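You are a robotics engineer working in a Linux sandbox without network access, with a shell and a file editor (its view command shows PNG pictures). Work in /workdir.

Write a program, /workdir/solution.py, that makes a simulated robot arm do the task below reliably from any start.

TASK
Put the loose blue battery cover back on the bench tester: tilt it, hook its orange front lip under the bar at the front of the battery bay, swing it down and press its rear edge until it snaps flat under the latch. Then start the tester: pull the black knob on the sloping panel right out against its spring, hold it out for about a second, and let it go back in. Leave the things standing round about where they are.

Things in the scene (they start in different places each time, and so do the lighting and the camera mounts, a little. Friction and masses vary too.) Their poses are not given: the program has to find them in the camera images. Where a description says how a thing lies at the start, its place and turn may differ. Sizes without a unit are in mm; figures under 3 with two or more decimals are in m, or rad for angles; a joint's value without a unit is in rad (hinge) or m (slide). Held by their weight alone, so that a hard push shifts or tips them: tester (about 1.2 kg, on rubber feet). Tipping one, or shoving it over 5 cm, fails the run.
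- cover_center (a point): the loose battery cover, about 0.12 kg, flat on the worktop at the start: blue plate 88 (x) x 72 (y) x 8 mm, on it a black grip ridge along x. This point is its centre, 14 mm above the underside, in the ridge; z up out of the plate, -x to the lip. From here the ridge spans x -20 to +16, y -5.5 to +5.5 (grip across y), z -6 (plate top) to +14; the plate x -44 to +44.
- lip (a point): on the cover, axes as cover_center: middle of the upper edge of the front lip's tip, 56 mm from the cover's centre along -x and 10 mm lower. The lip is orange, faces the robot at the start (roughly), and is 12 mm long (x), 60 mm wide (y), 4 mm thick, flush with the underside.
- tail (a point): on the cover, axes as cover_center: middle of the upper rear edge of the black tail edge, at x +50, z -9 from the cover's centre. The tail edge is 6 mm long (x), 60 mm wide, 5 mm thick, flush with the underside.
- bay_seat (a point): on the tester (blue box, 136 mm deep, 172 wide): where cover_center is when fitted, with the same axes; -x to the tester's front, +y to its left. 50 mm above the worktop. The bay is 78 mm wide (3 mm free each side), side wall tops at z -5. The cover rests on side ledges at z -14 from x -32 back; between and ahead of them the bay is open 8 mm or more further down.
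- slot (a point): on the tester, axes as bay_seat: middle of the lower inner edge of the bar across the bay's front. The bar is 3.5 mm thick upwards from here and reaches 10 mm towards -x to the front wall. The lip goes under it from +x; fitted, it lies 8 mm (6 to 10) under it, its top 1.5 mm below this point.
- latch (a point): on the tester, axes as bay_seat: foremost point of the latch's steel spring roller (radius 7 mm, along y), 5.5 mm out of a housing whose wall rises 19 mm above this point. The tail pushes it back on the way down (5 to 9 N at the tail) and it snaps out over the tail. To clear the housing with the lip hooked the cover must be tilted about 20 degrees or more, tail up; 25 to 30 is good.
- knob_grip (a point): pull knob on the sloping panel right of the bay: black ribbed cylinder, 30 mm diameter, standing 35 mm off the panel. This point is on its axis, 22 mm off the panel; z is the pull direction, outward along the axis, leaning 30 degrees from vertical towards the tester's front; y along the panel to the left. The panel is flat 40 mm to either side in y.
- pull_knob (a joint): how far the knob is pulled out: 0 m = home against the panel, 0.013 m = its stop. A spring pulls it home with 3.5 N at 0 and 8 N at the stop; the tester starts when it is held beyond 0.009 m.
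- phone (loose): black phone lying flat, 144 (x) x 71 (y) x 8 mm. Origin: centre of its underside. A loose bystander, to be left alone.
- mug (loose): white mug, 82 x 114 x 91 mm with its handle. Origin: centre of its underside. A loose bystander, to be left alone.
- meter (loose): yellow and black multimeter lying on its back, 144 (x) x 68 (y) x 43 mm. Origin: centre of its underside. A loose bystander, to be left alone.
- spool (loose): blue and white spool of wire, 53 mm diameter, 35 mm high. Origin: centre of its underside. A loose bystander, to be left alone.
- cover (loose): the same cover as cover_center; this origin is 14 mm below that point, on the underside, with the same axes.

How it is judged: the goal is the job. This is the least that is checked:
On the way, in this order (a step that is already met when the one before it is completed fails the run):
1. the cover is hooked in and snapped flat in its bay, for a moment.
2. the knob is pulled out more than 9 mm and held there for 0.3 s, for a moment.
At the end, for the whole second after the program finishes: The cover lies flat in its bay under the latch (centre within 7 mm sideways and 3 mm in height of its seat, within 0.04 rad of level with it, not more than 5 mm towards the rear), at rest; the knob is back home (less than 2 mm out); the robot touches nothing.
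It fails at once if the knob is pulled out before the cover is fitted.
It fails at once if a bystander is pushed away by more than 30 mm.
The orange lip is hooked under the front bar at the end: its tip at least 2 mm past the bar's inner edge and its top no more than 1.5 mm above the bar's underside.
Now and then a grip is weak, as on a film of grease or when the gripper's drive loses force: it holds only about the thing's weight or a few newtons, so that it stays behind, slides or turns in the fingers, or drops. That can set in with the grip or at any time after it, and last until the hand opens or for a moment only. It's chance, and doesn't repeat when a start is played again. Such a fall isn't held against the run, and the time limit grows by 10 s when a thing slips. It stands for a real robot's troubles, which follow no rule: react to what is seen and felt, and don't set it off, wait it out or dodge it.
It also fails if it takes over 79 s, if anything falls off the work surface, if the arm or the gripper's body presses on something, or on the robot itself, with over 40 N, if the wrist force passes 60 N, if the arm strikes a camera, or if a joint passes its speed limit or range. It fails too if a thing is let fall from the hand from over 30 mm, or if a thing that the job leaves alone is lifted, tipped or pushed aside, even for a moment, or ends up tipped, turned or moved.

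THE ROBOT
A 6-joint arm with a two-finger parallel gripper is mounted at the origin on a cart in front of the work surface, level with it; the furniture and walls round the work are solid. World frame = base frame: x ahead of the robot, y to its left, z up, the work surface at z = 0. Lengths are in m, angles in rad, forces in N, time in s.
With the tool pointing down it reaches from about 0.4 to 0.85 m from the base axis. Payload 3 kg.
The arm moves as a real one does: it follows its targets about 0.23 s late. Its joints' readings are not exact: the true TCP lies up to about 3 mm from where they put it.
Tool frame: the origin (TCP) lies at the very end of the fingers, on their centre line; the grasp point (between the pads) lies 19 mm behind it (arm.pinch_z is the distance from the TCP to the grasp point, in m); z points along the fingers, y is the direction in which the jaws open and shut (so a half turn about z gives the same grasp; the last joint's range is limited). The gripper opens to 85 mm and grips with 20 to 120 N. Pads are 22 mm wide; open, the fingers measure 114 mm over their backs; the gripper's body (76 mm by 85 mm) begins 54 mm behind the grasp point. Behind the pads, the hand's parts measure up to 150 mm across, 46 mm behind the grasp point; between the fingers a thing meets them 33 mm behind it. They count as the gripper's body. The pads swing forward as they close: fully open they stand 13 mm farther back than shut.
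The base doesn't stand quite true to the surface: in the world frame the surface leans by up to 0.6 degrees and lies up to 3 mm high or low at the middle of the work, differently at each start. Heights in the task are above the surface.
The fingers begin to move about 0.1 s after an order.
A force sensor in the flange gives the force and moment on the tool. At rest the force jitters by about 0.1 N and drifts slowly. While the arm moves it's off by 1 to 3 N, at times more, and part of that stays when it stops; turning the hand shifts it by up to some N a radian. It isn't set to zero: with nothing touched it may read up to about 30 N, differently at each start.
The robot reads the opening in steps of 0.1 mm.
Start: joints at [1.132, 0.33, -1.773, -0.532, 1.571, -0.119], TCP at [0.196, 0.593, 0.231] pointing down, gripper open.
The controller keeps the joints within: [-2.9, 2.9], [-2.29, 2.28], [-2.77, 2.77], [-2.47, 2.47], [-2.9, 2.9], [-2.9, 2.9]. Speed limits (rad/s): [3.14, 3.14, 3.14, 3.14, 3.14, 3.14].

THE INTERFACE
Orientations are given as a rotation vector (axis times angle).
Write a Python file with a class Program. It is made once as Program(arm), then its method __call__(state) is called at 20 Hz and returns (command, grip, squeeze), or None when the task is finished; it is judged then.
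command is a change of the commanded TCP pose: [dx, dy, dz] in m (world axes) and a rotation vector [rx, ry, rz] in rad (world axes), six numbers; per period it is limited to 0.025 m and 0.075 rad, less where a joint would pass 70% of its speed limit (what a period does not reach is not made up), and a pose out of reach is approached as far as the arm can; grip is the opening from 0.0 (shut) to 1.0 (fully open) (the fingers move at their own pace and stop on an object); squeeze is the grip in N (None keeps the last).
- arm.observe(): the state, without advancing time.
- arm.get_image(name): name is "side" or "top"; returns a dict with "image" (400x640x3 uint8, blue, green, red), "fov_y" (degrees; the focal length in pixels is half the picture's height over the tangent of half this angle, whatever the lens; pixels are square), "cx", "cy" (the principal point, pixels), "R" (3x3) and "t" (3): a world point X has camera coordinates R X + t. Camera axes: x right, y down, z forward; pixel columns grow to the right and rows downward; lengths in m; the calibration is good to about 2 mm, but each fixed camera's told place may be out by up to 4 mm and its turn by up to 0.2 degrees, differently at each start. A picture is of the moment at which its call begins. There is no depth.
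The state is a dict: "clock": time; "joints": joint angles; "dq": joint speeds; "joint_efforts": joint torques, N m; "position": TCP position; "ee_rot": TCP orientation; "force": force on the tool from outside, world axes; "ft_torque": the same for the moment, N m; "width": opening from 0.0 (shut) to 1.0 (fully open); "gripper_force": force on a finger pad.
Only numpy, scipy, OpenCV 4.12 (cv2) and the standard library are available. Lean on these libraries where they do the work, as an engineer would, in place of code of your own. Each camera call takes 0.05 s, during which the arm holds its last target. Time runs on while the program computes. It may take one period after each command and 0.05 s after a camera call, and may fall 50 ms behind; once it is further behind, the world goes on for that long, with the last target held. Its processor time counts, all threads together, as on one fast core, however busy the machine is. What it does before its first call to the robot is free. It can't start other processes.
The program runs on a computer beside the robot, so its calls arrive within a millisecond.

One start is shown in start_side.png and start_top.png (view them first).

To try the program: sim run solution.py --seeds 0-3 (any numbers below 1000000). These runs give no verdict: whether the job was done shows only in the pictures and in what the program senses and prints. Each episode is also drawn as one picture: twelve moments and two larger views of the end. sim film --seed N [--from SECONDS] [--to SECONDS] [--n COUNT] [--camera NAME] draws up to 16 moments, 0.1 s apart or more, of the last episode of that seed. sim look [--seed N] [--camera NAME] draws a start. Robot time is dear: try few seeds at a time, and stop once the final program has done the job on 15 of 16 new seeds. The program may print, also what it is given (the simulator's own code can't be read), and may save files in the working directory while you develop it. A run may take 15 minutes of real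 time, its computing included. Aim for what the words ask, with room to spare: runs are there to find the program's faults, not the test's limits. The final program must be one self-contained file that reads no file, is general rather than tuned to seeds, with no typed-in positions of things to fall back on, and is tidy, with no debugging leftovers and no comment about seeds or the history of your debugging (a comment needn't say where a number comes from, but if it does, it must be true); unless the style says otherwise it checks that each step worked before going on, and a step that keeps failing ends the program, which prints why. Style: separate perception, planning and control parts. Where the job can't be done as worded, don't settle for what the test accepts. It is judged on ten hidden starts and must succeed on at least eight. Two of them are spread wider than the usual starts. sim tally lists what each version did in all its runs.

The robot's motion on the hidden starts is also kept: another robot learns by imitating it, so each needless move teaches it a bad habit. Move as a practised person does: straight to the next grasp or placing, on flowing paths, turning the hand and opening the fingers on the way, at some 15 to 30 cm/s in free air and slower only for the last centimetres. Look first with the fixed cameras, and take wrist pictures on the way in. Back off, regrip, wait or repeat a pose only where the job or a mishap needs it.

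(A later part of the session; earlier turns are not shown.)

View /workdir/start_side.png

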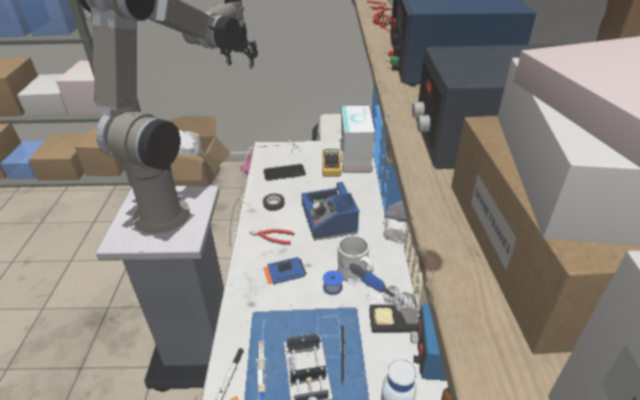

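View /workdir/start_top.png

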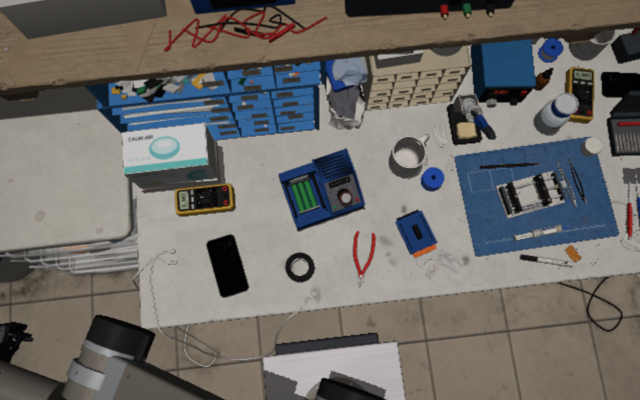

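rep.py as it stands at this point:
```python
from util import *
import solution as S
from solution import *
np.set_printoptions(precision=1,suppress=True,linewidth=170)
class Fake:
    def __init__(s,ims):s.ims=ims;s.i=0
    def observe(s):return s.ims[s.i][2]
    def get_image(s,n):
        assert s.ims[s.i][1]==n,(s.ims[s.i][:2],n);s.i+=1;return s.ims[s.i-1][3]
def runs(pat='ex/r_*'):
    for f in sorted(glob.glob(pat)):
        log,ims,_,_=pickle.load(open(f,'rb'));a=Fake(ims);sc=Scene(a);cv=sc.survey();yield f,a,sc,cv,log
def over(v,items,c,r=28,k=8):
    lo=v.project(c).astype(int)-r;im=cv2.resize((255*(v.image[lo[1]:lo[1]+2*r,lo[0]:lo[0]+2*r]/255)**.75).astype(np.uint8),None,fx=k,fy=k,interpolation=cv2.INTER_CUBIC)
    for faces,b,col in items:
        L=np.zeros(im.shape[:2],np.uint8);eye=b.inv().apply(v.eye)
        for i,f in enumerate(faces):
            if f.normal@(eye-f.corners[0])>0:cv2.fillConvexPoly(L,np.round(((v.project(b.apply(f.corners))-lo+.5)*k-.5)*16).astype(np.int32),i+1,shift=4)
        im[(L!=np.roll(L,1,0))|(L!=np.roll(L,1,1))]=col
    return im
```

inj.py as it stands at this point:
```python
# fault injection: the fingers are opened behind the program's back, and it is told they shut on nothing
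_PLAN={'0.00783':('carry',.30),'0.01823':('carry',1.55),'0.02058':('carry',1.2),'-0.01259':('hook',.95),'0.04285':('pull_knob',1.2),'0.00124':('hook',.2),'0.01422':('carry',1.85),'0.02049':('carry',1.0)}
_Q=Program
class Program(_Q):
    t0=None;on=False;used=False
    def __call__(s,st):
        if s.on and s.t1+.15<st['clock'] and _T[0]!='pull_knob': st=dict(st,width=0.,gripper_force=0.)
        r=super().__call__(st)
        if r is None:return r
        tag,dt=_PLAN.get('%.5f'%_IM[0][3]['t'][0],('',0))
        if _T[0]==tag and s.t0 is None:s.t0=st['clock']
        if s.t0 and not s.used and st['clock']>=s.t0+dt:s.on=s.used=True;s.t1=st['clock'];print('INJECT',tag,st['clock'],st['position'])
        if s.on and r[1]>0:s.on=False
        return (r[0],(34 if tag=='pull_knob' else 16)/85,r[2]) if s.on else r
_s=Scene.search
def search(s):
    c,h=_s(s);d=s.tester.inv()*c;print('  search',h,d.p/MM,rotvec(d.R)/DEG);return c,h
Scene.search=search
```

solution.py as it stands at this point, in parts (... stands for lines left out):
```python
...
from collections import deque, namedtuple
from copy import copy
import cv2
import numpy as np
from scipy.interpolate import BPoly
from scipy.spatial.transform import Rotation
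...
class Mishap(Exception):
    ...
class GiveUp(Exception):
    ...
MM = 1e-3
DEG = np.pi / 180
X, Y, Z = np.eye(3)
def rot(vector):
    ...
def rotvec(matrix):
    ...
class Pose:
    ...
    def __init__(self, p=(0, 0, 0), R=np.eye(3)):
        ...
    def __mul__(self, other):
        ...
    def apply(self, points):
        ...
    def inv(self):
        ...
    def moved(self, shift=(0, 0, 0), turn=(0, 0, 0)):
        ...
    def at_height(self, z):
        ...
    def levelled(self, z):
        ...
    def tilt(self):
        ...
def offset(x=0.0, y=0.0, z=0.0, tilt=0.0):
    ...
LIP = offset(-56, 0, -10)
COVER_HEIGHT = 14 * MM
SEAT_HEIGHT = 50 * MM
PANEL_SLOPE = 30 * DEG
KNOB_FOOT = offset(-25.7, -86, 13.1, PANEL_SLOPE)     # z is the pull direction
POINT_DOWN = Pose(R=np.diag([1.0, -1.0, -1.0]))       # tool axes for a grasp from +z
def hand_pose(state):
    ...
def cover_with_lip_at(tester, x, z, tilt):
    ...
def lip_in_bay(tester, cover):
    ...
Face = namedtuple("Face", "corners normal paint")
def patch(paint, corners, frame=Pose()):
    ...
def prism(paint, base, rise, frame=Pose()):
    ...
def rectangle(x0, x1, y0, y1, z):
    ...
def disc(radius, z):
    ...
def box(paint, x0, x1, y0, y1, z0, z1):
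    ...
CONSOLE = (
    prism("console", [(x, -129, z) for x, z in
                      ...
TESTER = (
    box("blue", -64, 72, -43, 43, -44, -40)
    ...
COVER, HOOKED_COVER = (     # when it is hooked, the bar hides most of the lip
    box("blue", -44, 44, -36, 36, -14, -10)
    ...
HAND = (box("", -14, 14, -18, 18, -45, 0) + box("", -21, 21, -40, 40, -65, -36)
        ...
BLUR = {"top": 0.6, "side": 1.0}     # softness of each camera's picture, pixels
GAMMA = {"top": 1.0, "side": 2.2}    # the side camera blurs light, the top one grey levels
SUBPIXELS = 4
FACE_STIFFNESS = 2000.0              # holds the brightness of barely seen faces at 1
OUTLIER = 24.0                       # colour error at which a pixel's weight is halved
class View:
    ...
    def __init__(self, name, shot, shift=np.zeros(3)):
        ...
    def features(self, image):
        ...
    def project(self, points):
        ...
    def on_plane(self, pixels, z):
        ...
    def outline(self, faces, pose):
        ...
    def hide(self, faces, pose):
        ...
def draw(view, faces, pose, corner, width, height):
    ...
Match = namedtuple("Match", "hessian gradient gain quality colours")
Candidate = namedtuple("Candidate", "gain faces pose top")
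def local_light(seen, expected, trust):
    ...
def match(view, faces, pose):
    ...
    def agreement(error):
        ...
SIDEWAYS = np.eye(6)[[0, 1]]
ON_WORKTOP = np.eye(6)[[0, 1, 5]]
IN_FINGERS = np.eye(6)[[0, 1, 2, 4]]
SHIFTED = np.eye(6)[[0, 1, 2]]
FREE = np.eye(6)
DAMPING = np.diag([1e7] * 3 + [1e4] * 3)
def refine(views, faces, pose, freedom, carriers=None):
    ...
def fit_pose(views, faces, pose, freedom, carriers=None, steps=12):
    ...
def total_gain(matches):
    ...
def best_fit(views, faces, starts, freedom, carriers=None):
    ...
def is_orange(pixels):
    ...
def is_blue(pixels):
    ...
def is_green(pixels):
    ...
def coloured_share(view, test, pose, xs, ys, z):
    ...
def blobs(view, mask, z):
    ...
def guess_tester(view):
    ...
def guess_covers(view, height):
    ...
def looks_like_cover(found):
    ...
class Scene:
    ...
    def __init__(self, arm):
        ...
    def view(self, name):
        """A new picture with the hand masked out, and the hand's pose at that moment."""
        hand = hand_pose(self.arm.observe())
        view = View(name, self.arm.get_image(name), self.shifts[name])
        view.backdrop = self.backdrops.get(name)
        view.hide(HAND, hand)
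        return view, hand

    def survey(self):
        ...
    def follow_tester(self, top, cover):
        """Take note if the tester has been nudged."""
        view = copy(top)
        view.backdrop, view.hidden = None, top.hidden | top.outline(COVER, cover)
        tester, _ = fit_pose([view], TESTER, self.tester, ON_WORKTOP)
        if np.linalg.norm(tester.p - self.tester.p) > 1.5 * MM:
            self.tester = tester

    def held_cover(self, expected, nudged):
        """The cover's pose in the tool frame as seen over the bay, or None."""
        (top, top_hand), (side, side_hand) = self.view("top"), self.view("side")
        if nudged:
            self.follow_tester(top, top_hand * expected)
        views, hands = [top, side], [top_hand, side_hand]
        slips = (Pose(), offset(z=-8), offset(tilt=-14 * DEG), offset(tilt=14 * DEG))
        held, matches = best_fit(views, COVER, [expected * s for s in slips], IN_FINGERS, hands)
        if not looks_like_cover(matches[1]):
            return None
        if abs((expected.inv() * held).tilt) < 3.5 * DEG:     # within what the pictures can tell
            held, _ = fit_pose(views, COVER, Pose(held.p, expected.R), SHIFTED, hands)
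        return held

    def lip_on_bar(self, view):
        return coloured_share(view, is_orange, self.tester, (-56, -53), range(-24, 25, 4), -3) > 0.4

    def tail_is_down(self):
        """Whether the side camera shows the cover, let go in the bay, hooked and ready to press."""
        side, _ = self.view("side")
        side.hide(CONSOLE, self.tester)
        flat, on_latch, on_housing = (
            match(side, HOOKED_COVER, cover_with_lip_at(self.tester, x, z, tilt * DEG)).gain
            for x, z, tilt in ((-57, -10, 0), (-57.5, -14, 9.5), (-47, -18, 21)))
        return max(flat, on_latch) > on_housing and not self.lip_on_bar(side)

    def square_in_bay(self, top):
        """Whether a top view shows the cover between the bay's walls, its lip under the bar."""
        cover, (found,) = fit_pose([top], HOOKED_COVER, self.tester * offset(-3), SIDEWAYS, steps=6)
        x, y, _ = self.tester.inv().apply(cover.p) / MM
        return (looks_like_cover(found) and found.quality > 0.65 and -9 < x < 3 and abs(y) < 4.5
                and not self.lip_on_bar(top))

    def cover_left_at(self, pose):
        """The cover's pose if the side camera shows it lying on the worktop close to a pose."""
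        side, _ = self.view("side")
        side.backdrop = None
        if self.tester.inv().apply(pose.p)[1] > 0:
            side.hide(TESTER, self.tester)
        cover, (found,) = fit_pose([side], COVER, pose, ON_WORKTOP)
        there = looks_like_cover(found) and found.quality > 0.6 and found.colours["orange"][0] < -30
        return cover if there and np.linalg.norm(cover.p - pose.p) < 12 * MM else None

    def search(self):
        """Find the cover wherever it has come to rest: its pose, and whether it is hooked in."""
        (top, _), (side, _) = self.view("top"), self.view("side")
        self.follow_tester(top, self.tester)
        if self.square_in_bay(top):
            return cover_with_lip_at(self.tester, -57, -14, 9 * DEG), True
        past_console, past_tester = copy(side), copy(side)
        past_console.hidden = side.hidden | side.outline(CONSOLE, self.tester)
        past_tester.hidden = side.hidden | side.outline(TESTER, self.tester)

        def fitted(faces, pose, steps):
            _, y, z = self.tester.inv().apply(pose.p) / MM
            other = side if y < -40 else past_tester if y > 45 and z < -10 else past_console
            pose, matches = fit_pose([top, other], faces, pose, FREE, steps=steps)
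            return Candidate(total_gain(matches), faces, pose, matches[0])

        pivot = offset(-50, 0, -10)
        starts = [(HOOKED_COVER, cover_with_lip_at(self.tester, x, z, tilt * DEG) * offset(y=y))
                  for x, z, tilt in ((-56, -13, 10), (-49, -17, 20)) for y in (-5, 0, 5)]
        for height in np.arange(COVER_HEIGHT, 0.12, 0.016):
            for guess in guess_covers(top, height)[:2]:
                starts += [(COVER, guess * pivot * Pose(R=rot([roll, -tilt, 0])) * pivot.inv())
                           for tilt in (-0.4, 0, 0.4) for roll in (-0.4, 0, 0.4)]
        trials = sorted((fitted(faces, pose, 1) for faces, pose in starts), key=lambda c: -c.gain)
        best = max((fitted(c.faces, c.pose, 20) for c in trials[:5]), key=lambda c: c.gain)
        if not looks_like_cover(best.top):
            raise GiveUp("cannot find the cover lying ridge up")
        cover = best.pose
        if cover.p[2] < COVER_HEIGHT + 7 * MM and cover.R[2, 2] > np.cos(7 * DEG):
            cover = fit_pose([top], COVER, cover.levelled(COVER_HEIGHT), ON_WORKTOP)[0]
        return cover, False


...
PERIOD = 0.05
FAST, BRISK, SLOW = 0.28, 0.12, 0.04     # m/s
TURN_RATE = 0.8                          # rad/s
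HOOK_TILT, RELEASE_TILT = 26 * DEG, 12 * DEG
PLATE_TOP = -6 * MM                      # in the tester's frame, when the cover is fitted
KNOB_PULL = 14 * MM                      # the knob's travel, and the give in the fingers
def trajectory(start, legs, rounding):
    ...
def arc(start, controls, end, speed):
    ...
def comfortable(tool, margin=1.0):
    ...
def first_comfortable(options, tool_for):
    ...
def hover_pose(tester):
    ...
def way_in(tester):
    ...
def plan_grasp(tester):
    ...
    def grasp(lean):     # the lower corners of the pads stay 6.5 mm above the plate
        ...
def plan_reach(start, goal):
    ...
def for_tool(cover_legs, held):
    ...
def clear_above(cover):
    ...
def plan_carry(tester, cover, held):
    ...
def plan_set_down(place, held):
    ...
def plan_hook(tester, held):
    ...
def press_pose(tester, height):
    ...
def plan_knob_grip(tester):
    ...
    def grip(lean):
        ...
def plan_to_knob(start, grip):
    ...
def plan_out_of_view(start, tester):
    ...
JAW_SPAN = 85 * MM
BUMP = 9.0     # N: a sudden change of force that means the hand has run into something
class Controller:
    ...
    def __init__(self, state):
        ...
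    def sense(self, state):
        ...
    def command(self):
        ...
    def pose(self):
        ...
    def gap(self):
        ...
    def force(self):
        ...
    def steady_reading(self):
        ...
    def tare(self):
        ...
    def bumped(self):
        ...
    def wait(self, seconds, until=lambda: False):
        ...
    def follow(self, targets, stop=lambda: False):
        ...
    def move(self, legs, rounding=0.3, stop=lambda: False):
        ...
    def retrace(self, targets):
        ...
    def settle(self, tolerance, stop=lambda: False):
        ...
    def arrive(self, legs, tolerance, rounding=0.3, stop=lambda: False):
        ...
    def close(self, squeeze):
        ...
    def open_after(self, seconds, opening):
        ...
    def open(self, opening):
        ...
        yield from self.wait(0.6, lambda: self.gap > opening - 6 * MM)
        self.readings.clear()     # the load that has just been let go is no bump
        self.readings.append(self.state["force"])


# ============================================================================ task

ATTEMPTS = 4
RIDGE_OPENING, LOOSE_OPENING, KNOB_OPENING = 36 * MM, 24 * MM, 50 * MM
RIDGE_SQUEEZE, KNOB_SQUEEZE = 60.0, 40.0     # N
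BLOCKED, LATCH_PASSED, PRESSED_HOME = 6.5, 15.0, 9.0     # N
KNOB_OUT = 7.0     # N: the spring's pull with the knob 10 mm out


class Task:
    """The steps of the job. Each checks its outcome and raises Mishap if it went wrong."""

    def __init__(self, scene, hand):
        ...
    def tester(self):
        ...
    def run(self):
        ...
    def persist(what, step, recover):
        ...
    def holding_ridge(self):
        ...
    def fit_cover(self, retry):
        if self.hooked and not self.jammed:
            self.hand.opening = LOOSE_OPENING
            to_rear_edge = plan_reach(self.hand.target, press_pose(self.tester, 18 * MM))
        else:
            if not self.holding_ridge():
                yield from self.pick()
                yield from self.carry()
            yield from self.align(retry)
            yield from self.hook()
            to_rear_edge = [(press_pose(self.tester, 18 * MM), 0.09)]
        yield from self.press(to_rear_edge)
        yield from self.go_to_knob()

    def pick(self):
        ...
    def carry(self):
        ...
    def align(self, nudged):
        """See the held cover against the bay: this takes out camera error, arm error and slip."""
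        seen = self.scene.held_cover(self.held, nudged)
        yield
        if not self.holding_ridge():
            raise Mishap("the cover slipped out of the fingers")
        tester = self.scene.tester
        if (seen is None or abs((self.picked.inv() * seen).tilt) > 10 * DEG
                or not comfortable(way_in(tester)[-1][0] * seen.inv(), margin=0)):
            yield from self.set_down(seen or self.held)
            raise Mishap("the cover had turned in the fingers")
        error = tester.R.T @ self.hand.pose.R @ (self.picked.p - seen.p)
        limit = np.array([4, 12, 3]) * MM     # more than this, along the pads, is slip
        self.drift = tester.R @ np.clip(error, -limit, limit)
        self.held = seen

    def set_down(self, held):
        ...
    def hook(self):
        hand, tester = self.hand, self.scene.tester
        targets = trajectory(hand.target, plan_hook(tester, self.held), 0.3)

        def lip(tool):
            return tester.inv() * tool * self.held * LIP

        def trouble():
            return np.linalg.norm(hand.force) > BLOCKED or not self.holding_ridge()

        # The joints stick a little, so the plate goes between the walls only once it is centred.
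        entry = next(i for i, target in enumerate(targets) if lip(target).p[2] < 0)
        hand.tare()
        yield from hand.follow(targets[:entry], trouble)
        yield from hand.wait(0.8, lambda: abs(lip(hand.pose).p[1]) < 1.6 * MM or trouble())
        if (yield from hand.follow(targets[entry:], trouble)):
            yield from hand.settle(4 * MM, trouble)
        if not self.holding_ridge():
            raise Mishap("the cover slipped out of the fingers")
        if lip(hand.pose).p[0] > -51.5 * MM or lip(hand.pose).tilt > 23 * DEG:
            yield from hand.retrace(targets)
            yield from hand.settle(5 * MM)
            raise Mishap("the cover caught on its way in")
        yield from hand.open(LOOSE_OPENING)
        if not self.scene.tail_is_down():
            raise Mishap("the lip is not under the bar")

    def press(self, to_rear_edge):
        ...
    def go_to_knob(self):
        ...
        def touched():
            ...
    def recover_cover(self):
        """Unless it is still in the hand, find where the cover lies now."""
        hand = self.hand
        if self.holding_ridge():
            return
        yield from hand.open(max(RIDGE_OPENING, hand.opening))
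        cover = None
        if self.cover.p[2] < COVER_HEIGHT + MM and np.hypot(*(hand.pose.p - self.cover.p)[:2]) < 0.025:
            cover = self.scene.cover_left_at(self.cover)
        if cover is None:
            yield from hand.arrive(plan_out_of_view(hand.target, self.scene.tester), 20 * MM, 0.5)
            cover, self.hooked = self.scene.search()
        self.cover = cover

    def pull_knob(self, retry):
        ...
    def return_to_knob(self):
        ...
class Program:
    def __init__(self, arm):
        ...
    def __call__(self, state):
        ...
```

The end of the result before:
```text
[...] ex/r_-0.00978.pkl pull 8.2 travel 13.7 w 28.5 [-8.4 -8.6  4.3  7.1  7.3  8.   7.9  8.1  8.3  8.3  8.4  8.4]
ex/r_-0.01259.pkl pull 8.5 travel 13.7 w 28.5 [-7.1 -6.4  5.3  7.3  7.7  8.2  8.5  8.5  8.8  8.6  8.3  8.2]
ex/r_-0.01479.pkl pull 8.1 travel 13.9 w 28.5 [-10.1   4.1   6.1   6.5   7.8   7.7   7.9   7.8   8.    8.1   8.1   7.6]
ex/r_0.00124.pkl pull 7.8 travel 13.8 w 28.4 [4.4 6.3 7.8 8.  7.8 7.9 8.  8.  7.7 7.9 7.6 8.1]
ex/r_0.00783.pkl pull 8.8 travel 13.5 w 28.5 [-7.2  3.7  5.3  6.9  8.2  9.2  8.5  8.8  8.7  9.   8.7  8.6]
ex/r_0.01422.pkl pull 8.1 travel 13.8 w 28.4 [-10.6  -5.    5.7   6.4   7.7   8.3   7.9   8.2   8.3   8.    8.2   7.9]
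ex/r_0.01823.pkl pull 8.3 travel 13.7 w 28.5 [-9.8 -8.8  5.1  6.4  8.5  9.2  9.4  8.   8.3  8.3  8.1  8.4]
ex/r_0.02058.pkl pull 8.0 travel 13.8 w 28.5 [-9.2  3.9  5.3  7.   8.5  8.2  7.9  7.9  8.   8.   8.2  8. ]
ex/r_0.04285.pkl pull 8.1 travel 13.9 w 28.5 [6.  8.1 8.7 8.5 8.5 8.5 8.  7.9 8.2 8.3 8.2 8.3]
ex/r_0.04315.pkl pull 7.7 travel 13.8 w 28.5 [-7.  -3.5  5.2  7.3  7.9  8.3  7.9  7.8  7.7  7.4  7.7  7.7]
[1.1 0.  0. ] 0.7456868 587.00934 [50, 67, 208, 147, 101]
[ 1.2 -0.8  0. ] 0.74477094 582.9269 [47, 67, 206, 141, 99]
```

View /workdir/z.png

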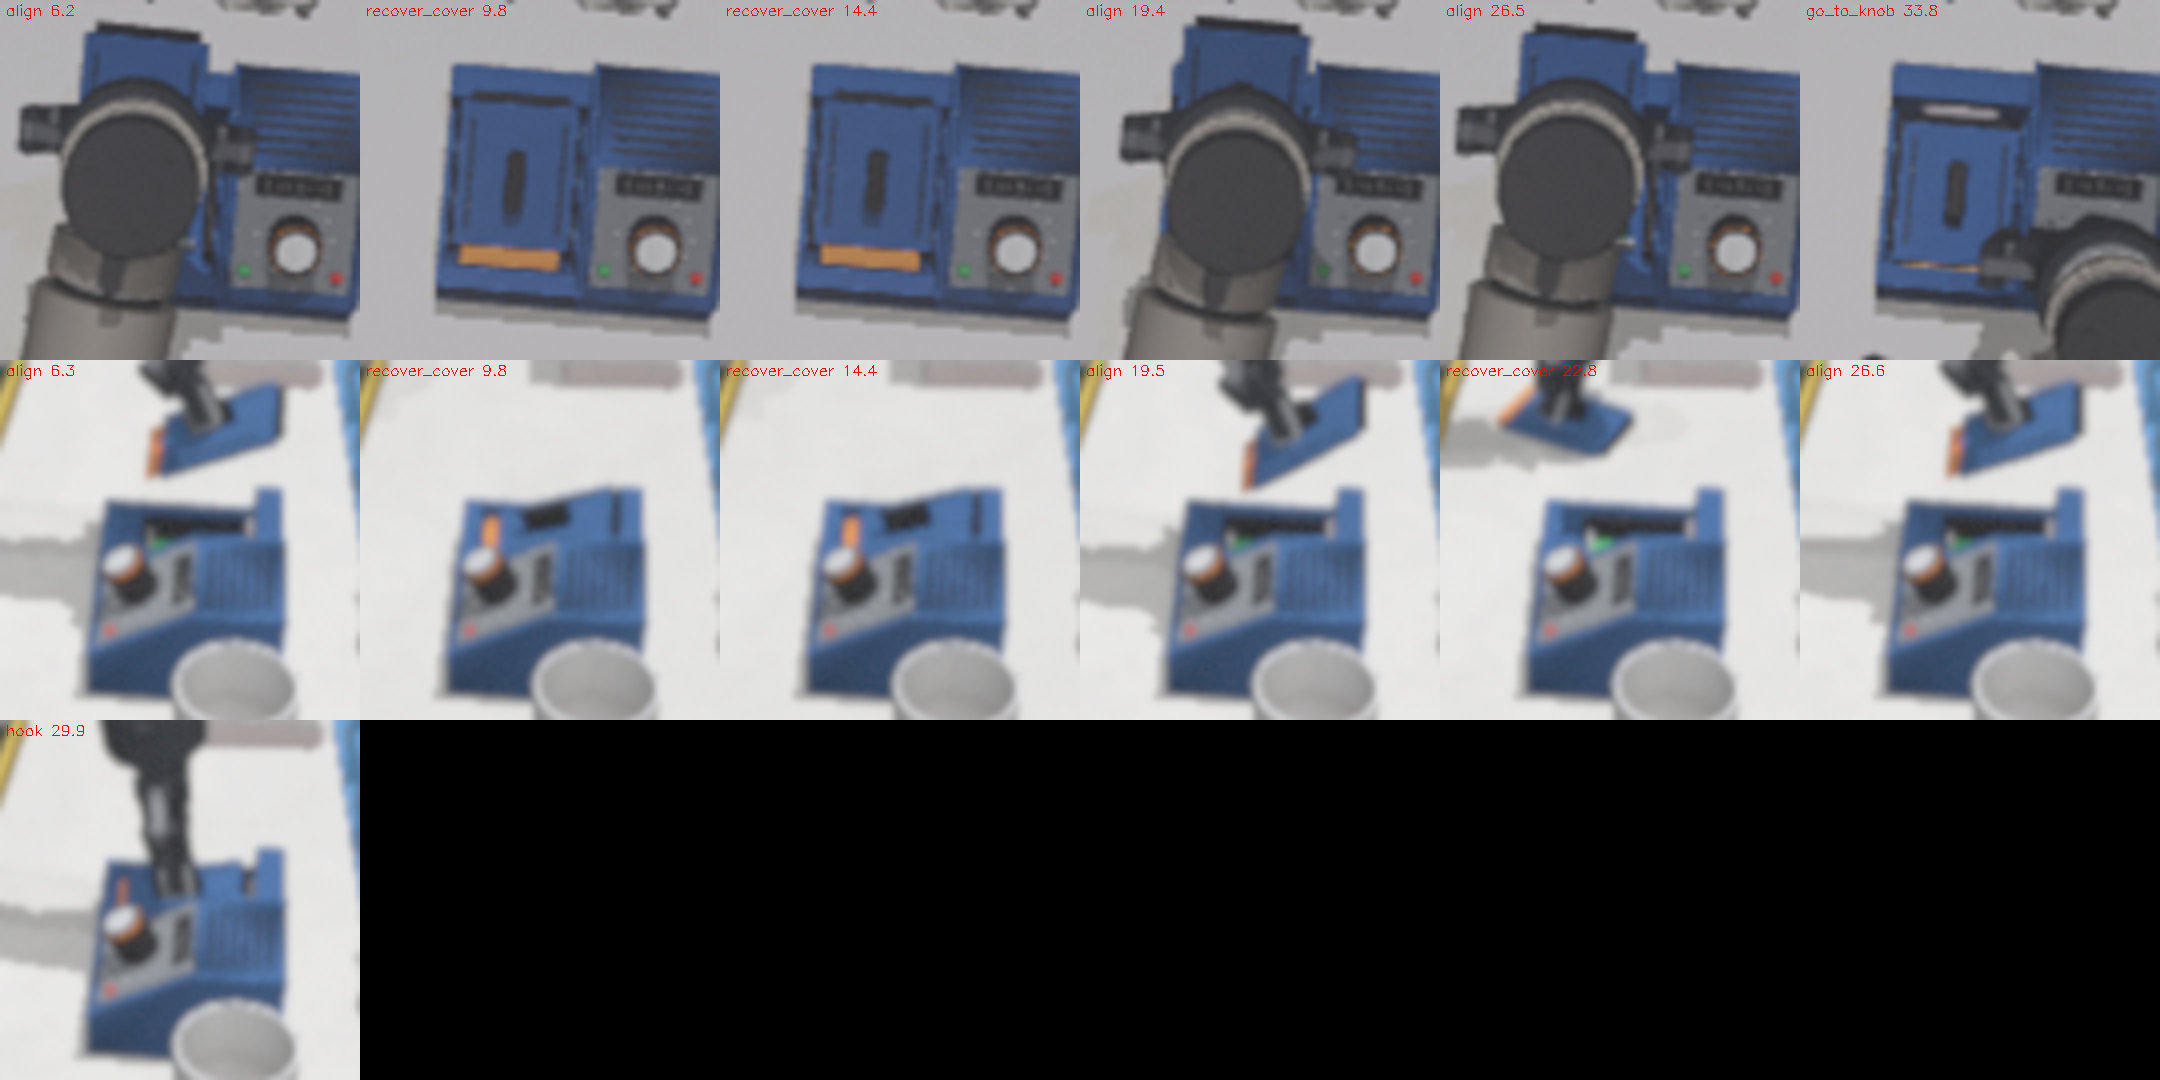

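```bash
cd /workdir; python3 - <<'E'
def rep(a,b,new):
    global s
    i=s.index(a);j=s.index(b,i);s=s[:i]+new+s[j:]
def sub(a,b):
    global s
    assert a in s,a
    s=s.replace(a,b)
s=open('p2.py').read()
rep("    def tail_is_down","    def square_in_bay",'''    def tail_is_down(self, side):
        """Whether a side view shows the cover in the bay on or under the latch, lip not on the bar."""
        side = side.without(CONSOLE, self.tester)

        def best(*lies):
            return max(match(side, HOOKED_COVER, cover_with_lip_at(self.tester, x, z, tilt * DEG)).gain
                       for x, z, tilt in lies)

        down, on_housing = best((-57, -10, 0), (-57.5, -14, 9.5)), best((-47, -18, 21), (-40, -18, 22))
        return down > on_housing and not self.lip_on_bar(side)

''')
sub("self.scene.tail_is_down()",'self.scene.tail_is_down(self.scene.view("side")[0])')
sub("def search(self):","def search(self, may_be_hooked):")
sub("if self.square_in_bay(top):","if may_be_hooked and self.square_in_bay(top) and self.tail_is_down(side):")
sub("self.scene.search()","self.scene.search(may_be_hooked=not self.jammed)")
sub("if self.hooked and not self.jammed:","if self.hooked:")
sub("-9 < x < 3","-9 < x < 2")
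rep("        past_console, past_tester = copy","\n        def fitted",'''        past_console, past_tester = (side.without(s, self.tester) for s in (CONSOLE, TESTER))
''')
sub('''        view = copy(top)
        view.backdrop, view.hidden = None, top.hidden | top.outline(COVER, cover)
''','''        view = top.without(COVER, cover)
        view.backdrop = None
''')
sub('''        view.hide(HAND, hand)
        return view, hand''','''        return view.without(HAND, hand), hand''')
sub("            side.hide(TESTER, self.tester)","            side = side.without(TESTER, self.tester)")
sub('''hands)
        return held
''','''hands)
        # Barring a slip, the height is about as well known from the pick as from the pictures.
        rise = (expected.inv() * held).p[2] / MM
        return held * offset(z=-np.clip(rise / 2, -1.5, 1.5))
''')
sub("held_cover(self.held, nudged)","held_cover(self.picked, nudged)")
sub("6.5, 15.0, 9.0","6.5, 15.0, 13.0");sub("ATTEMPTS = 4","ATTEMPTS = 5")
open('p2.py','w').write(s)
s=open('p1.py').read()
rep("    def hide(","\n\ndef draw",'''    def without(self, faces, pose):
        """The same view with what a shape covers left out."""
        view = copy(self)
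        view.hidden = self.hidden | self.outline(faces, pose)
        return view
''')
open('p1.py','w').write(s)
E
sed -i 's/def search(s):/def search(s,**k):/; s/_s(s);/_s(s,**k);/' inj.py
cat p1.py p2.py > solution.py; python3 -c "
from rep import *
for f,a,sc,cv,log in runs():
    L=[l for l in log if l[0]=='press'][-60:]
    if not L:continue
    z0=L[-1][1]['position'][2];x=[((l[1]['force']-l[4])[2],(l[1]['position'][2]-z0)*1e3) for l in L if 1.5e-3<l[1]['position'][2]-z0<.016];print(f,np.array(max(x)))
"; cat solution.py; awk 'length>100' solution.py | wc -l
```

```text
ex/r_-0.00739.pkl [ 2.5 10.8]
ex/r_-0.00978.pkl [ 3.  11.9]
ex/r_-0.01259.pkl [ 2.6 10.4]
ex/r_-0.01479.pkl [ 2.6 11.2]
ex/r_0.00124.pkl [2.8 9.7]
ex/r_0.00783.pkl [ 2.9 11.2]
ex/r_0.01422.pkl [2.3 9.9]
ex/r_0.01823.pkl [ 2.9 11.7]
ex/r_0.02058.pkl [ 2.8 11.1]
ex/r_0.04285.pkl [ 2.4 11.2]
ex/r_0.04315.pkl [ 2.6 10.1]
"""Fit the battery cover on the bench tester, then pull the tester's start knob.

Parts, in order: geometry, perception, planning, control, and the task that joins them.
Lengths are in m and angles in rad; shapes and clearances are written in mm (times MM).
"""
from collections import deque, namedtuple
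from copy import copy

import cv2
import numpy as np
from scipy.interpolate import BPoly
from scipy.spatial.transform import Rotation

cv2.setNumThreads(1)


class Mishap(Exception):
    """A step did not work, but may be tried again."""


class GiveUp(Exception):
    """The job cannot be finished."""


# ======================================================================== geometry

MM = 1e-3
DEG = np.pi / 180
X, Y, Z = np.eye(3)


def rot(vector):
    return Rotation.from_rotvec(vector).as_matrix()


def rotvec(matrix):
    return Rotation.from_matrix(matrix).as_rotvec()


class Pose:
    """A rigid transform: position p and rotation matrix R."""

    def __init__(self, p=(0, 0, 0), R=np.eye(3)):
        self.p, self.R = np.array(p, float), R

    def __mul__(self, other):
        return Pose(self.apply(other.p), self.R @ other.R)

    def apply(self, points):
        return np.asarray(points) @ self.R.T + self.p

    def inv(self):
        return Pose(-self.R.T @ self.p, self.R.T)

    def moved(self, shift=(0, 0, 0), turn=(0, 0, 0)):
        """Shifted, and turned about its own origin, both in the parent's axes."""
        return Pose(self.p + shift, rot(turn) @ self.R)

    def at_height(self, z):
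        return Pose([*self.p[:2], z], self.R)

    def levelled(self, z):
        return Pose([*self.p[:2], z], rot(np.arctan2(self.R[1, 0], self.R[0, 0]) * Z))

    @property
    def tilt(self):
        """How far the x axis points upward (for the cover: tail up)."""
        return np.arcsin(self.R[2, 0])


def offset(x=0.0, y=0.0, z=0.0, tilt=0.0):
    """A pose given in mm, its x axis raised by tilt."""
    return Pose(np.array([x, y, z]) * MM, rot(-tilt * Y))


# The cover's frame is cover_center, the tester's frame is bay_seat.
LIP = offset(-56, 0, -10)
COVER_HEIGHT = 14 * MM
SEAT_HEIGHT = 50 * MM
PANEL_SLOPE = 30 * DEG
KNOB_FOOT = offset(-25.7, -86, 13.1, PANEL_SLOPE)     # z is the pull direction
POINT_DOWN = Pose(R=np.diag([1.0, -1.0, -1.0]))       # tool axes for a grasp from +z


def hand_pose(state):
    return Pose(state["position"], rot(state["ee_rot"]))


def cover_with_lip_at(tester, x, z, tilt):
    return tester * offset(x, 0, z, tilt) * LIP.inv()


def lip_in_bay(tester, cover):
    x, y, z = (tester.inv() * cover * LIP).p / MM
    return -62 < x < -40 and abs(y) < 10 and z < -7


# ====================================================================== perception

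Face = namedtuple("Face", "corners normal paint")


def patch(paint, corners, frame=Pose()):
    """A face from its corners in mm, anticlockwise as seen from outside."""
    corners = frame.apply(np.array(corners, float) * MM)
    return [Face(corners, np.cross(corners[1] - corners[0], corners[2] - corners[1]), paint)]


def prism(paint, base, rise, frame=Pose()):
    """The faces of a convex prism whose base is anticlockwise as seen from its top."""
    base = np.array(base, float)
    top = base + rise
    sides = [[base[i - 1], base[i], top[i], top[i - 1]] for i in range(len(base))]
    return [face for c in [base[::-1], *sides, top] for face in patch(paint, c, frame)]


def rectangle(x0, x1, y0, y1, z):
    return [(x0, y0, z), (x1, y0, z), (x1, y1, z), (x0, y1, z)]


def disc(radius, z):
    return [(radius * np.cos(a), radius * np.sin(a), z) for a in np.arange(10) * np.pi / 5]


def box(paint, x0, x1, y0, y1, z0, z1):
    return prism(paint, rectangle(x0, x1, y0, y1, z0), (0, 0, z1 - z0))


# Faces are listed in the order in which they are drawn, for a view from above or the right.
CONSOLE = (
    prism("console", [(x, -129, z) for x, z in
                      [(-64, -44), (-64, -9), (10.5, 34), (72, 34), (72, -44)]], (0, 86, 0))
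    + patch("panel", rectangle(-35, 39, -36, 36, 0), KNOB_FOOT)
    + patch("black", rectangle(22, 37, -26, 26, 0), KNOB_FOOT)
    + prism("black", disc(15.4, 0), (0, 0, 35), KNOB_FOOT)
    + patch("cap", disc(13, 35.5), KNOB_FOOT))
TESTER = (
    box("blue", -64, 72, -43, 43, -44, -40)
    + [f for y in (-16, 0, 16) for f in patch("green", rectangle(-28, 44, y - 6.5, y + 6.5, -26))]
    + patch("steel", rectangle(-32, -28, -28, 28, -22))
    + box("blue", -64, 72, 39, 43, -40, -5) + box("blue", 52, 72, -39, 39, -40, -5)
    + box("black", -32, 52, 33, 39, -40, -14) + box("black", -32, 52, -39, -33, -40, -14)
    + patch("steel", rectangle(46.5, 52, -24, 24, 0))
    + box("blue", -64, -58, -39, 39, -40, -8.5) + box("blue", -64, -48, -39, 39, -8.5, -5)
    + box("blue", -64, 72, -43, -39, -40, -5) + box("blue", 52, 72, -43, 43, -5, 14)
    + CONSOLE)
COVER, HOOKED_COVER = (     # when it is hooked, the bar hides most of the lip
    box("blue", -44, 44, -36, 36, -14, -10)
    + box("orange", lip_end, -44, -30, 30, -14, -10) + box("black", 44, 50, -30, 30, -14, -9)
    + box("blue", -44, 44, -36, 36, -10, -6)
    + [f for y in (-28, 28) for f in patch("black", rectangle(-34, 34, y - 0.7, y + 0.7, -6))]
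    + box("black", -20, 16, -5.5, 5.5, -6, 14) for lip_end in (-56, -47))
# A generous outline of the hand and wrist in the tool frame, for masking them out.
HAND = (box("", -14, 14, -18, 18, -45, 0) + box("", -21, 21, -40, 40, -65, -36)
        + box("", -21, 21, -68, 68, -110, -60) + prism("", disc(43, -190), (0, 0, 105))
        + prism("", disc(36, -280), (0, 0, 90)) + box("", -200, 0, -40, 40, -265, -190))

BLUR = {"top": 0.6, "side": 1.0}     # softness of each camera's picture, pixels
GAMMA = {"top": 1.0, "side": 2.2}    # the side camera blurs light, the top one grey levels
SUBPIXELS = 4
FACE_STIFFNESS = 2000.0              # holds the brightness of barely seen faces at 1
OUTLIER = 24.0                       # colour error at which a pixel's weight is halved


class View:
    """A picture with its camera, the scenery behind what is sought, and what hides it."""

    def __init__(self, name, shot, shift=np.zeros(3)):
        self.name, self.image = name, shot["image"]
        self.R = np.array(shot["R"])
        self.eye = shift - self.R.T @ shot["t"]
        self.size = np.array(self.image.shape[1::-1])
        self.focal = self.size[1] / 2 / np.tan(shot["fov_y"] * DEG / 2)
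        self.centre = np.array([shot["cx"], shot["cy"]])
        self.backdrop = None
        self.hidden = np.zeros(self.image.shape[:2], np.uint8)

    def features(self, image):
        """Two hue channels and the brightness, on the scale on which the camera blurs, and
        for each pixel about the factor that turns a difference in them into grey levels."""
        gamma = GAMMA[self.name]
        level = (image.astype(np.float32) / 128) ** gamma
        stretch = (level.mean(2) + 0.5) ** (1 / gamma - 1)
        b, g, r = cv2.split(level * 128 / gamma)
        return cv2.merge([b - r, g - (b + r) / 2, 0.22 * (b + g + r)]), stretch

    def project(self, points):
        local = (points - self.eye) @ self.R.T
        return self.centre + self.focal * local[..., :2] / local[..., 2:]

    def on_plane(self, pixels, z):
        rays = np.c_[(pixels - self.centre) / self.focal, np.ones(len(pixels))] @ self.R
        return self.eye + rays * (z - self.eye[2]) / rays[:, 2:]

    def outline(self, faces, pose):
        """Mask of the pixels that a shape covers."""
        mask = np.zeros_like(self.hidden)
        for face in faces:
            corners = self.project(pose.apply(face.corners))
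            cv2.fillConvexPoly(mask, np.round(corners).astype(np.int32), 1)
        return mask

    def without(self, faces, pose):
        """The same view with what a shape covers left out."""
        view = copy(self)
        view.hidden = self.hidden | self.outline(faces, pose)
        return view


def draw(view, faces, pose, corner, width, height):
    """The share of each pixel in a window that each visible face covers (0: none of them)."""
    eye = pose.inv().apply(view.eye)
    shown = [f for f in faces if f.normal @ (eye - f.corners[0]) > 0]
    labels = np.zeros((height * SUBPIXELS, width * SUBPIXELS), np.uint8)
    for label, face in enumerate(shown, 1):
        corners = (view.project(pose.apply(face.corners)) - corner + 0.5) * SUBPIXELS - 0.5
        cv2.fillConvexPoly(labels, np.round(corners * 16).astype(np.int32), label, shift=4)
    count = len(shown) + 1
    pixel = np.arange(height * width).reshape(height, width)
    pixel = pixel.repeat(SUBPIXELS, 0).repeat(SUBPIXELS, 1)
    share = np.bincount((pixel * count + labels).ravel(), minlength=height * width * count)
    share = share.astype(np.float32).reshape(height, width, count) / SUBPIXELS ** 2
    return cv2.GaussianBlur(share, (0, 0), BLUR[view.name]), shown


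Match = namedtuple("Match", "hessian gradient gain quality colours")
Candidate = namedtuple("Candidate", "gain faces pose top")


def local_light(seen, expected, trust):
    """How much brighter than expected the picture is round each pixel (below 1 in a shadow)."""
    sums = np.dstack([(seen * expected).sum(2), (expected ** 2).sum(2)]) * trust[..., None]
    sums = cv2.GaussianBlur(sums, (0, 0), 2.0) + 20
    return (sums[..., :1] / sums[..., 1:]).clip(0.25, 2.5)


def match(view, faces, pose):
    """Compare a shape drawn at a pose with the picture, its colours being fitted too.

    Gives the Gauss-Newton terms for a shift and turn of the pose, how much better the drawing
    explains the picture than the scenery alone does, the share of the shape that agrees with
    the picture, and the colour found for each paint.
    """
    points = pose.apply(np.vstack([f.corners for f in faces]))
    pixels = view.project(points)
    low = np.clip(pixels.min(0).astype(int) - 4, 0, view.size - 8)
    high = np.clip(pixels.max(0).astype(int) + 6, low + 8, view.size)
    width, height = high - low
    window = np.s_[low[1]:high[1], low[0]:high[0]]
    share, shown = draw(view, faces, pose, low, width, height)
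    behind, own = share[..., :1], share[..., 1:].reshape(width * height, -1)
    visible = view.hidden[window] == 0
    used = cv2.dilate((behind < 0.5).astype(np.uint8), np.ones((7, 7))) * visible
    seen, stretch = view.features(view.image[window])
    outside = ((behind[..., 0] > 0.96) & visible).astype(np.float32)
    if view.backdrop is None:     # carry the surroundings inward
        around = np.dstack([seen, np.ones_like(outside)]) * outside[..., None]
        around = cv2.GaussianBlur(around, (0, 0), 1.5) + 1e-4 * around.mean((0, 1)) + 1e-9
        scenery = around[..., :3] / around[..., 3:]
    else:
        scenery = view.features(view.backdrop[window])[0]
        scenery *= local_light(seen, scenery, outside * used)

    def agreement(error):
        return 1 / (1 + (error ** 2).sum(2) * (stretch / OUTLIER) ** 2)

    # Each paint has one colour, each face a brightness, and shadows may lie across the blue.
    paints = sorted({f.paint for f in shown})
    painted = np.array([[f.paint == p for p in paints] for f in shown], np.float32)
    wanted = seen - behind * scenery
    weight = used * stretch ** 2
    weighted = (own * weight.reshape(-1, 1)).T
    overlap, observed = weighted @ own, weighted @ wanted.reshape(-1, 3)
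    brightness = np.ones(len(shown))
    for _ in range(3):
        mix = painted * brightness[:, None]
        colours = np.linalg.solve(mix.T @ overlap @ mix + 0.1 * np.eye(len(paints)), mix.T @ observed)
        tints = painted @ colours
        brightness = np.linalg.solve(overlap * (tints @ tints.T) + FACE_STIFFNESS * np.eye(len(shown)),
                                     (observed * tints).sum(1) + FACE_STIFFNESS).clip(0.2, 2)
    drawing = (own @ (tints * brightness[:, None]).astype(np.float32)).reshape(seen.shape)
    blue = (own @ painted[:, paints.index("blue")]).reshape(height, width)
    light = local_light(wanted, drawing, (blue > 0.85) * weight)
    light = 1 + (light - 1) * (blue[..., None] + 0.01) / (1.01 - behind)
    error = wanted - light * drawing
    fit = agreement(error)
    root_weight = np.sqrt(weight * fit)[..., None]

    # The drawing's change with the pose: its gradients times an affine image flow.
    du, dv = [((light * g[..., :3] + g[..., 3:] * scenery) * root_weight).reshape(-1, 3)
              for g in np.gradient(np.dstack([drawing, behind]), axis=(1, 0))]
    grid = np.c_[np.mgrid[:height, :width][::-1].reshape(2, -1).T + low, np.ones(len(own))]
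    to_affine = np.linalg.pinv(np.c_[pixels, np.ones(len(pixels))])
    jacobian = []
    for twist in np.eye(6) * 1e-4:
        nudged = points + twist[:3] + np.cross(twist[3:], points - pose.p)
        flow = (grid @ (to_affine @ (view.project(nudged) - pixels) / 1e-4)).astype(np.float32)
        jacobian.append(-(du * flow[:, :1] + dv * flow[:, 1:]).ravel())
    jacobian = np.array(jacobian)
    inside = used * (1 - behind[..., 0])
    return Match(jacobian @ jacobian.T, jacobian @ (error * root_weight).ravel(),
                 gain=(used * (fit - agreement(seen - scenery))).sum(),
                 quality=(inside * fit).sum() / (inside.sum() + 1),
                 colours=dict(zip(paints, colours)))


# The ways in which a fitted pose may move: rows of (shift, turn) in the shape's own axes.
SIDEWAYS = np.eye(6)[[0, 1]]
ON_WORKTOP = np.eye(6)[[0, 1, 5]]
IN_FINGERS = np.eye(6)[[0, 1, 2, 4]]
SHIFTED = np.eye(6)[[0, 1, 2]]
FREE = np.eye(6)
DAMPING = np.diag([1e7] * 3 + [1e4] * 3)


def refine(views, faces, pose, freedom, carriers=None):
    """One Gauss-Newton step. With carriers, pose is relative to one of them in each view."""
    hessian, gradient, matches = DAMPING.copy(), np.zeros(6), []
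    for view, carrier in zip(views, carriers or [Pose()] * len(views)):
        placed = carrier * pose
        found = match(view, faces, placed)
        to_world = np.kron(np.eye(2), placed.R)
        hessian += to_world.T @ found.hessian @ to_world
        gradient += to_world.T @ found.gradient
        matches.append(found)
    step = freedom.T @ np.linalg.solve(freedom @ hessian @ freedom.T, freedom @ gradient)
    return pose * Pose(1.4 * step[:3], rot(1.4 * step[3:])), matches


def fit_pose(views, faces, pose, freedom, carriers=None, steps=12):
    """Refine a pose until it comes to rest."""
    for _ in range(steps):
        before = pose
        pose, matches = refine(views, faces, pose, freedom, carriers)
        change = before.inv() * pose
        if np.linalg.norm(change.p) + 0.05 * np.linalg.norm(rotvec(change.R)) < 0.15 * MM:
            break
    return pose, matches


def total_gain(matches):
< truncated lines 353-681 >
...ster * offset(27) * POINT_DOWN).moved(Z * (PLATE_TOP + height))


def plan_knob_grip(tester):
    """The tool on the knob, as nearly along its axis as the arm allows."""
    def grip(lean):
        return tester * KNOB_FOOT * offset(z=23, tilt=lean - PANEL_SLOPE) * offset(z=-12) * POINT_DOWN
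    return grip(first_comfortable(np.arange(24, -1, -2) * DEG, grip))


def plan_to_knob(start, grip):
    """Up out of the bay, over the console's edge and down on the knob."""
    near = grip * offset(z=-32)
    controls = [start.p + Z * 0.085, (grip * offset(z=-80)).p]
    return arc(start, controls, near, 0.18) + [(grip * offset(z=-10), 0.1), (grip, SLOW)]


def plan_out_of_view(start, tester):
    """Up, and round to the left of both the tester and where the hand was."""
    bearing = max(np.arctan2(pose.p[1], pose.p[0]) for pose in (start, tester)) + 0.55
    aside = Pose([0.46 * np.cos(bearing), 0.46 * np.sin(bearing), 0.2], (tester * POINT_DOWN).R)
    up = start.moved(Z * max(0.01, 0.15 - start.p[2]))
    return [(up, 0.18), (aside, FAST)]


# ========================================================================= control

JAW_SPAN = 85 * MM
BUMP = 9.0     # N: a sudden change of force that means the hand has run into something


class Controller:
    """Keeps the commanded pose and grip. Its motions are generators: one step per period."""

    def __init__(self, state):
        self.state = state
        self.target = self.sent = hand_pose(state)
        self.opening, self.squeeze = JAW_SPAN, None
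        self.opening_due = None     # (time, opening)
        self.readings = deque([state["force"]], maxlen=8)
        self.bias = state["force"]

    def sense(self, state):
        self.state = state
        self.readings.append(state["force"])
        if self.opening_due and state["clock"] >= self.opening_due[0]:
            self.opening, self.opening_due = self.opening_due[1], None

    def command(self):
        shift, turn = self.target.p - self.sent.p, rotvec(self.target.R @ self.sent.R.T)
        share = 1 / max(1, np.linalg.norm(shift) / 0.024, np.linalg.norm(turn) / 0.07)
        self.sent = self.sent.moved(share * shift, share * turn)
        return share * np.r_[shift, turn], self.opening / JAW_SPAN, self.squeeze

    @property
    def pose(self):
        return hand_pose(self.state)

    @property
    def gap(self):
        return self.state["width"] * JAW_SPAN

    @property
    def force(self):
        return self.state["force"] - self.bias

    @property
    def steady_reading(self):
        return np.mean(list(self.readings)[-3:], axis=0)

    def tare(self):
        self.bias = self.steady_reading

    def bumped(self):
        return np.linalg.norm(self.readings[-1] - self.readings[0]) > BUMP

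    def wait(self, seconds, until=lambda: False):
        for _ in range(round(seconds / PERIOD)):
            if until():
                return
            yield

    def follow(self, targets, stop=lambda: False):
        """Send targets in turn. If the stop condition comes about, stay where the hand is: False."""
        for target in targets:
            if stop():
                self.target = self.pose
                return False
            self.target = target
            yield
        return True

    def move(self, legs, rounding=0.3, stop=lambda: False):
        return (yield from self.follow(trajectory(self.target, legs, rounding), stop))

    def retrace(self, targets):
        """Go back along a path from where the hand is."""
        here = np.argmin([np.linalg.norm(pose.p - self.pose.p) for pose in targets])
        yield from self.follow(targets[here::-1])

    def settle(self, tolerance, stop=lambda: False):
        """Let the arm catch up with its target; as with move, False if it was stopped."""
        yield from self.wait(0.5, lambda: stop()
                             or np.linalg.norm(self.pose.p - self.target.p) < tolerance)
        if stop():
            self.target = self.pose
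        return not stop()

    def arrive(self, legs, tolerance, rounding=0.3, stop=lambda: False):
        return ((yield from self.move(legs, rounding, stop))
                and (yield from self.settle(tolerance, stop)))

    def close(self, squeeze):
        self.opening, self.squeeze = 0.0, squeeze
        yield from self.wait(0.6, lambda: self.state["gripper_force"] > 0.7 * squeeze)

    def open_after(self, seconds, opening):
        self.opening_due = (self.state["clock"] + seconds, opening)

    def open(self, opening):
        self.opening = opening
        yield from self.wait(0.6, lambda: self.gap > opening - 6 * MM)
        self.readings.clear()     # the load that has just been let go is no bump
        self.readings.append(self.state["force"])


# ============================================================================ task

ATTEMPTS = 5
RIDGE_OPENING, LOOSE_OPENING, KNOB_OPENING = 36 * MM, 24 * MM, 50 * MM
RIDGE_SQUEEZE, KNOB_SQUEEZE = 60.0, 40.0     # N
BLOCKED, LATCH_PASSED, PRESSED_HOME = 6.5, 15.0, 13.0     # N
KNOB_OUT = 7.0     # N: the spring's pull with the knob 10 mm out


class Task:
    """The steps of the job. Each checks its outcome and raises Mishap if it went wrong."""

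    def __init__(self, scene, hand):
        self.scene, self.hand = scene, hand
        self.cover = self.spare_place = scene.survey()
        self.hooked = False           # the cover lies hooked in the bay, ready to be pressed
        self.jammed = False           # pressing it as it lies has failed
        self.picked = None            # the cover in the tool frame, as picked up
        self.held = None              # the same, as last seen
        self.drift = np.zeros(3)      # from where the cameras put the tester to where the arm does

    @property
    def tester(self):
        """The tester in the arm's own coordinates."""
        return self.scene.tester.moved(self.drift)

    def run(self):
        yield from self.persist("fit the cover", self.fit_cover, self.recover_cover)
        yield from self.persist("pull the knob", self.pull_knob, self.return_to_knob)
        yield from self.hand.arrive([(self.hand.target * offset(z=-50), BRISK)], 5 * MM)

    @staticmethod
    def persist(what, step, recover):
        for attempt in range(ATTEMPTS):
            try:
                if attempt:
                    yield from recover()
                return (yield from step(retry=attempt > 0))
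            except Mishap as mishap:
                print(f"Attempt {attempt + 1} to {what}: {mishap}.")
        raise GiveUp(f"could not {what} in {ATTEMPTS} attempts")

    def holding_ridge(self):
        return 5 * MM < self.hand.gap < 15 * MM

    def fit_cover(self, retry):
        if self.hooked:
            self.hand.opening = LOOSE_OPENING
            to_rear_edge = plan_reach(self.hand.target, press_pose(self.tester, 18 * MM))
        else:
            if not self.holding_ridge():
                yield from self.pick()
                yield from self.carry()
            yield from self.align(retry)
            yield from self.hook()
            to_rear_edge = [(press_pose(self.tester, 18 * MM), 0.09)]
        yield from self.press(to_rear_edge)
        yield from self.go_to_knob()

    def pick(self):
        hand, grasp = self.hand, plan_grasp(self.scene.tester)
        goal = self.cover * grasp
        if self.cover.R[2, 2] < np.cos(50 * DEG) or self.cover.R[0, 0] < np.cos(120 * DEG):
            raise GiveUp("the cover lies so that the hand cannot take it")
        hand.opening = RIDGE_OPENING
        if not (yield from hand.arrive(plan_reach(hand.target, goal), 3 * MM, 0.4, hand.bumped)):
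            short = np.linalg.norm(hand.pose.p - goal.p)
            yield from hand.arrive([(hand.target * offset(z=-3), SLOW)], MM, 0.1)
            if short > 7 * MM:
                raise Mishap("the hand touched something on the way to the cover")
        yield from hand.close(RIDGE_SQUEEZE)
        if not self.holding_ridge():
            raise Mishap("the fingers missed the ridge")
        across = self.cover.R[:, 1]     # the fingers have centred the ridge between them
        self.cover = self.cover.moved(across * (across @ (hand.pose.p - self.cover.p)))
        self.held = self.picked = hand.pose.inv() * self.cover
        self.hooked = self.jammed = False

    def carry(self):
        path = plan_carry(self.scene.tester, self.cover, self.held)
        if not (yield from self.hand.arrive(path, 12 * MM, 0.55, lambda: not self.holding_ridge())):
            raise Mishap("the cover slipped out of the fingers")

    def align(self, nudged):
        """See the held cover against the bay: this takes out camera error, arm error and slip."""
        seen = self.scene.held_cover(self.picked, nudged)
        yield
        if not self.holding_ridge():
            raise Mishap("the cover slipped out of the fingers")
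        tester = self.scene.tester
        if (seen is None or abs((self.picked.inv() * seen).tilt) > 10 * DEG
                or not comfortable(way_in(tester)[-1][0] * seen.inv(), margin=0)):
            yield from self.set_down(seen or self.held)
            raise Mishap("the cover had turned in the fingers")
        error = tester.R.T @ self.hand.pose.R @ (self.picked.p - seen.p)
        limit = np.array([4, 12, 3]) * MM     # more than this, along the pads, is slip
        self.drift = tester.R @ np.clip(error, -limit, limit)
        self.held = seen

    def set_down(self, held):
        hand = self.hand
        path = plan_set_down(self.spare_place, held)
        yield from hand.arrive(path, 2 * MM, 0.5, lambda: hand.bumped() or not self.holding_ridge())
        self.cover = self.spare_place
        yield from hand.open(RIDGE_OPENING)

    def hook(self):
        hand, tester = self.hand, self.scene.tester
        targets = trajectory(hand.target, plan_hook(tester, self.held), 0.3)

        def lip(tool):
            return tester.inv() * tool * self.held * LIP

        def trouble():
            return np.linalg.norm(hand.force) > BLOCKED or not self.holding_ridge()

        # The joints stick a little, so the plate goes between the walls only once it is centred.
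        entry = next(i for i, target in enumerate(targets) if lip(target).p[2] < 0)
        hand.tare()
        yield from hand.follow(targets[:entry], trouble)
        yield from hand.wait(0.8, lambda: abs(lip(hand.pose).p[1]) < 1.6 * MM or trouble())
        if (yield from hand.follow(targets[entry:], trouble)):
            yield from hand.settle(4 * MM, trouble)
        if not self.holding_ridge():
            raise Mishap("the cover slipped out of the fingers")
        if lip(hand.pose).p[0] > -51.5 * MM or lip(hand.pose).tilt > 23 * DEG:
            yield from hand.retrace(targets)
            yield from hand.settle(5 * MM)
            raise Mishap("the cover caught on its way in")
        yield from hand.open(LOOSE_OPENING)
        if not self.scene.tail_is_down(self.scene.view("side")[0]):
            raise Mishap("the lip is not under the bar")

    def press(self, to_rear_edge):
        """Push the rear edge past the latch, then gently on until the cover is felt to lie flat."""
        hand = self.hand
        if not (yield from hand.move(to_rear_edge, 0.25, hand.bumped)):
            raise Mishap("the hand touched something on the way to the rear edge")
        hand.tare()
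        if (yield from hand.move([(press_pose(self.tester, 4 * MM), 0.017)], 0.1,
                                 lambda: hand.force[2] > LATCH_PASSED)):
            yield from hand.move([(press_pose(self.tester, -9 * MM), 0.008)], 0.05,
                                 lambda: hand.force[2] > PRESSED_HOME)
        height = hand.pose.p[2] - press_pose(self.tester, 0).p[2]
        if abs(height) > 7 * MM:
            self.jammed = True
            raise Mishap("the cover did not go flat under the latch")
        self.drift[2] += height

    def go_to_knob(self):
        """Go to the knob, and look at the cover as the hand uncovers it."""
        hand = self.hand
        grip = plan_knob_grip(self.tester)
        hand.open_after(0.45, KNOB_OPENING)

        def touched():
            return np.linalg.norm(hand.pose.p - grip.p) < 0.05 and hand.bumped()

        if not (yield from hand.move(plan_to_knob(hand.target, grip), 0.3, touched)):
            raise Mishap("the hand touched something on the way to the knob")
        if not self.scene.square_in_bay(self.scene.view("top")[0]):
            raise Mishap("the cover is not at its seat")

    def recover_cover(self):
        """Unless it is still in the hand, find where the cover lies now."""
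        hand = self.hand
        if self.holding_ridge():
            return
        yield from hand.open(max(RIDGE_OPENING, hand.opening))
        cover = None
        if self.cover.p[2] < COVER_HEIGHT + MM and np.hypot(*(hand.pose.p - self.cover.p)[:2]) < 0.025:
            cover = self.scene.cover_left_at(self.cover)
        if cover is None:
            yield from hand.arrive(plan_out_of_view(hand.target, self.scene.tester), 20 * MM, 0.5)
            cover, self.hooked = self.scene.search(may_be_hooked=not self.jammed)
        self.cover = cover

    def pull_knob(self, retry):
        """Pull, hold and let go. The drop in force on letting go tells how far out the knob was."""
        hand, outward = self.hand, (self.tester * KNOB_FOOT).R[:, 2]
        yield from hand.settle(2 * MM)
        hand.tare()
        yield from hand.close(KNOB_SQUEEZE)
        if not 22 * MM < hand.gap < 34 * MM:
            raise Mishap("the fingers missed the knob")
        yield from hand.arrive([(hand.target.moved(outward * KNOB_PULL), 0.025)], MM, 0.2)
        hold = []
        while len(hold) < 1 / PERIOD:
            yield
            hold.append(-hand.steady_reading @ outward)
            if hold[-1] + hand.bias @ outward < KNOB_OUT - 2.5:
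                raise Mishap("the knob slipped in the fingers")
        yield from hand.open(KNOB_OPENING)
        yield from hand.wait(0.1)
        pull = np.array(hold) + hand.steady_reading @ outward
        if np.median(pull) < KNOB_OUT or pull.min() < KNOB_OUT - 1:
            raise Mishap("the knob did not stay right out")

    def return_to_knob(self):
        yield from self.hand.open(KNOB_OPENING)
        yield from self.hand.move([(plan_knob_grip(self.tester), SLOW)], 0.2)


class Program:
    def __init__(self, arm):
        self.scene = Scene(arm)
        self.hand = self.steps = None

    def __call__(self, state):
        try:
            if self.steps is None:
                self.hand = Controller(state)
                self.steps = Task(self.scene, self.hand).run()
            self.hand.sense(state)
            next(self.steps)
        except StopIteration:
            print("Done: the cover is fitted and the knob was pulled.")
            return None
        except GiveUp as reason:
            print(f"Giving up: {reason}.")
            return None
        return self.hand.command()
9
```

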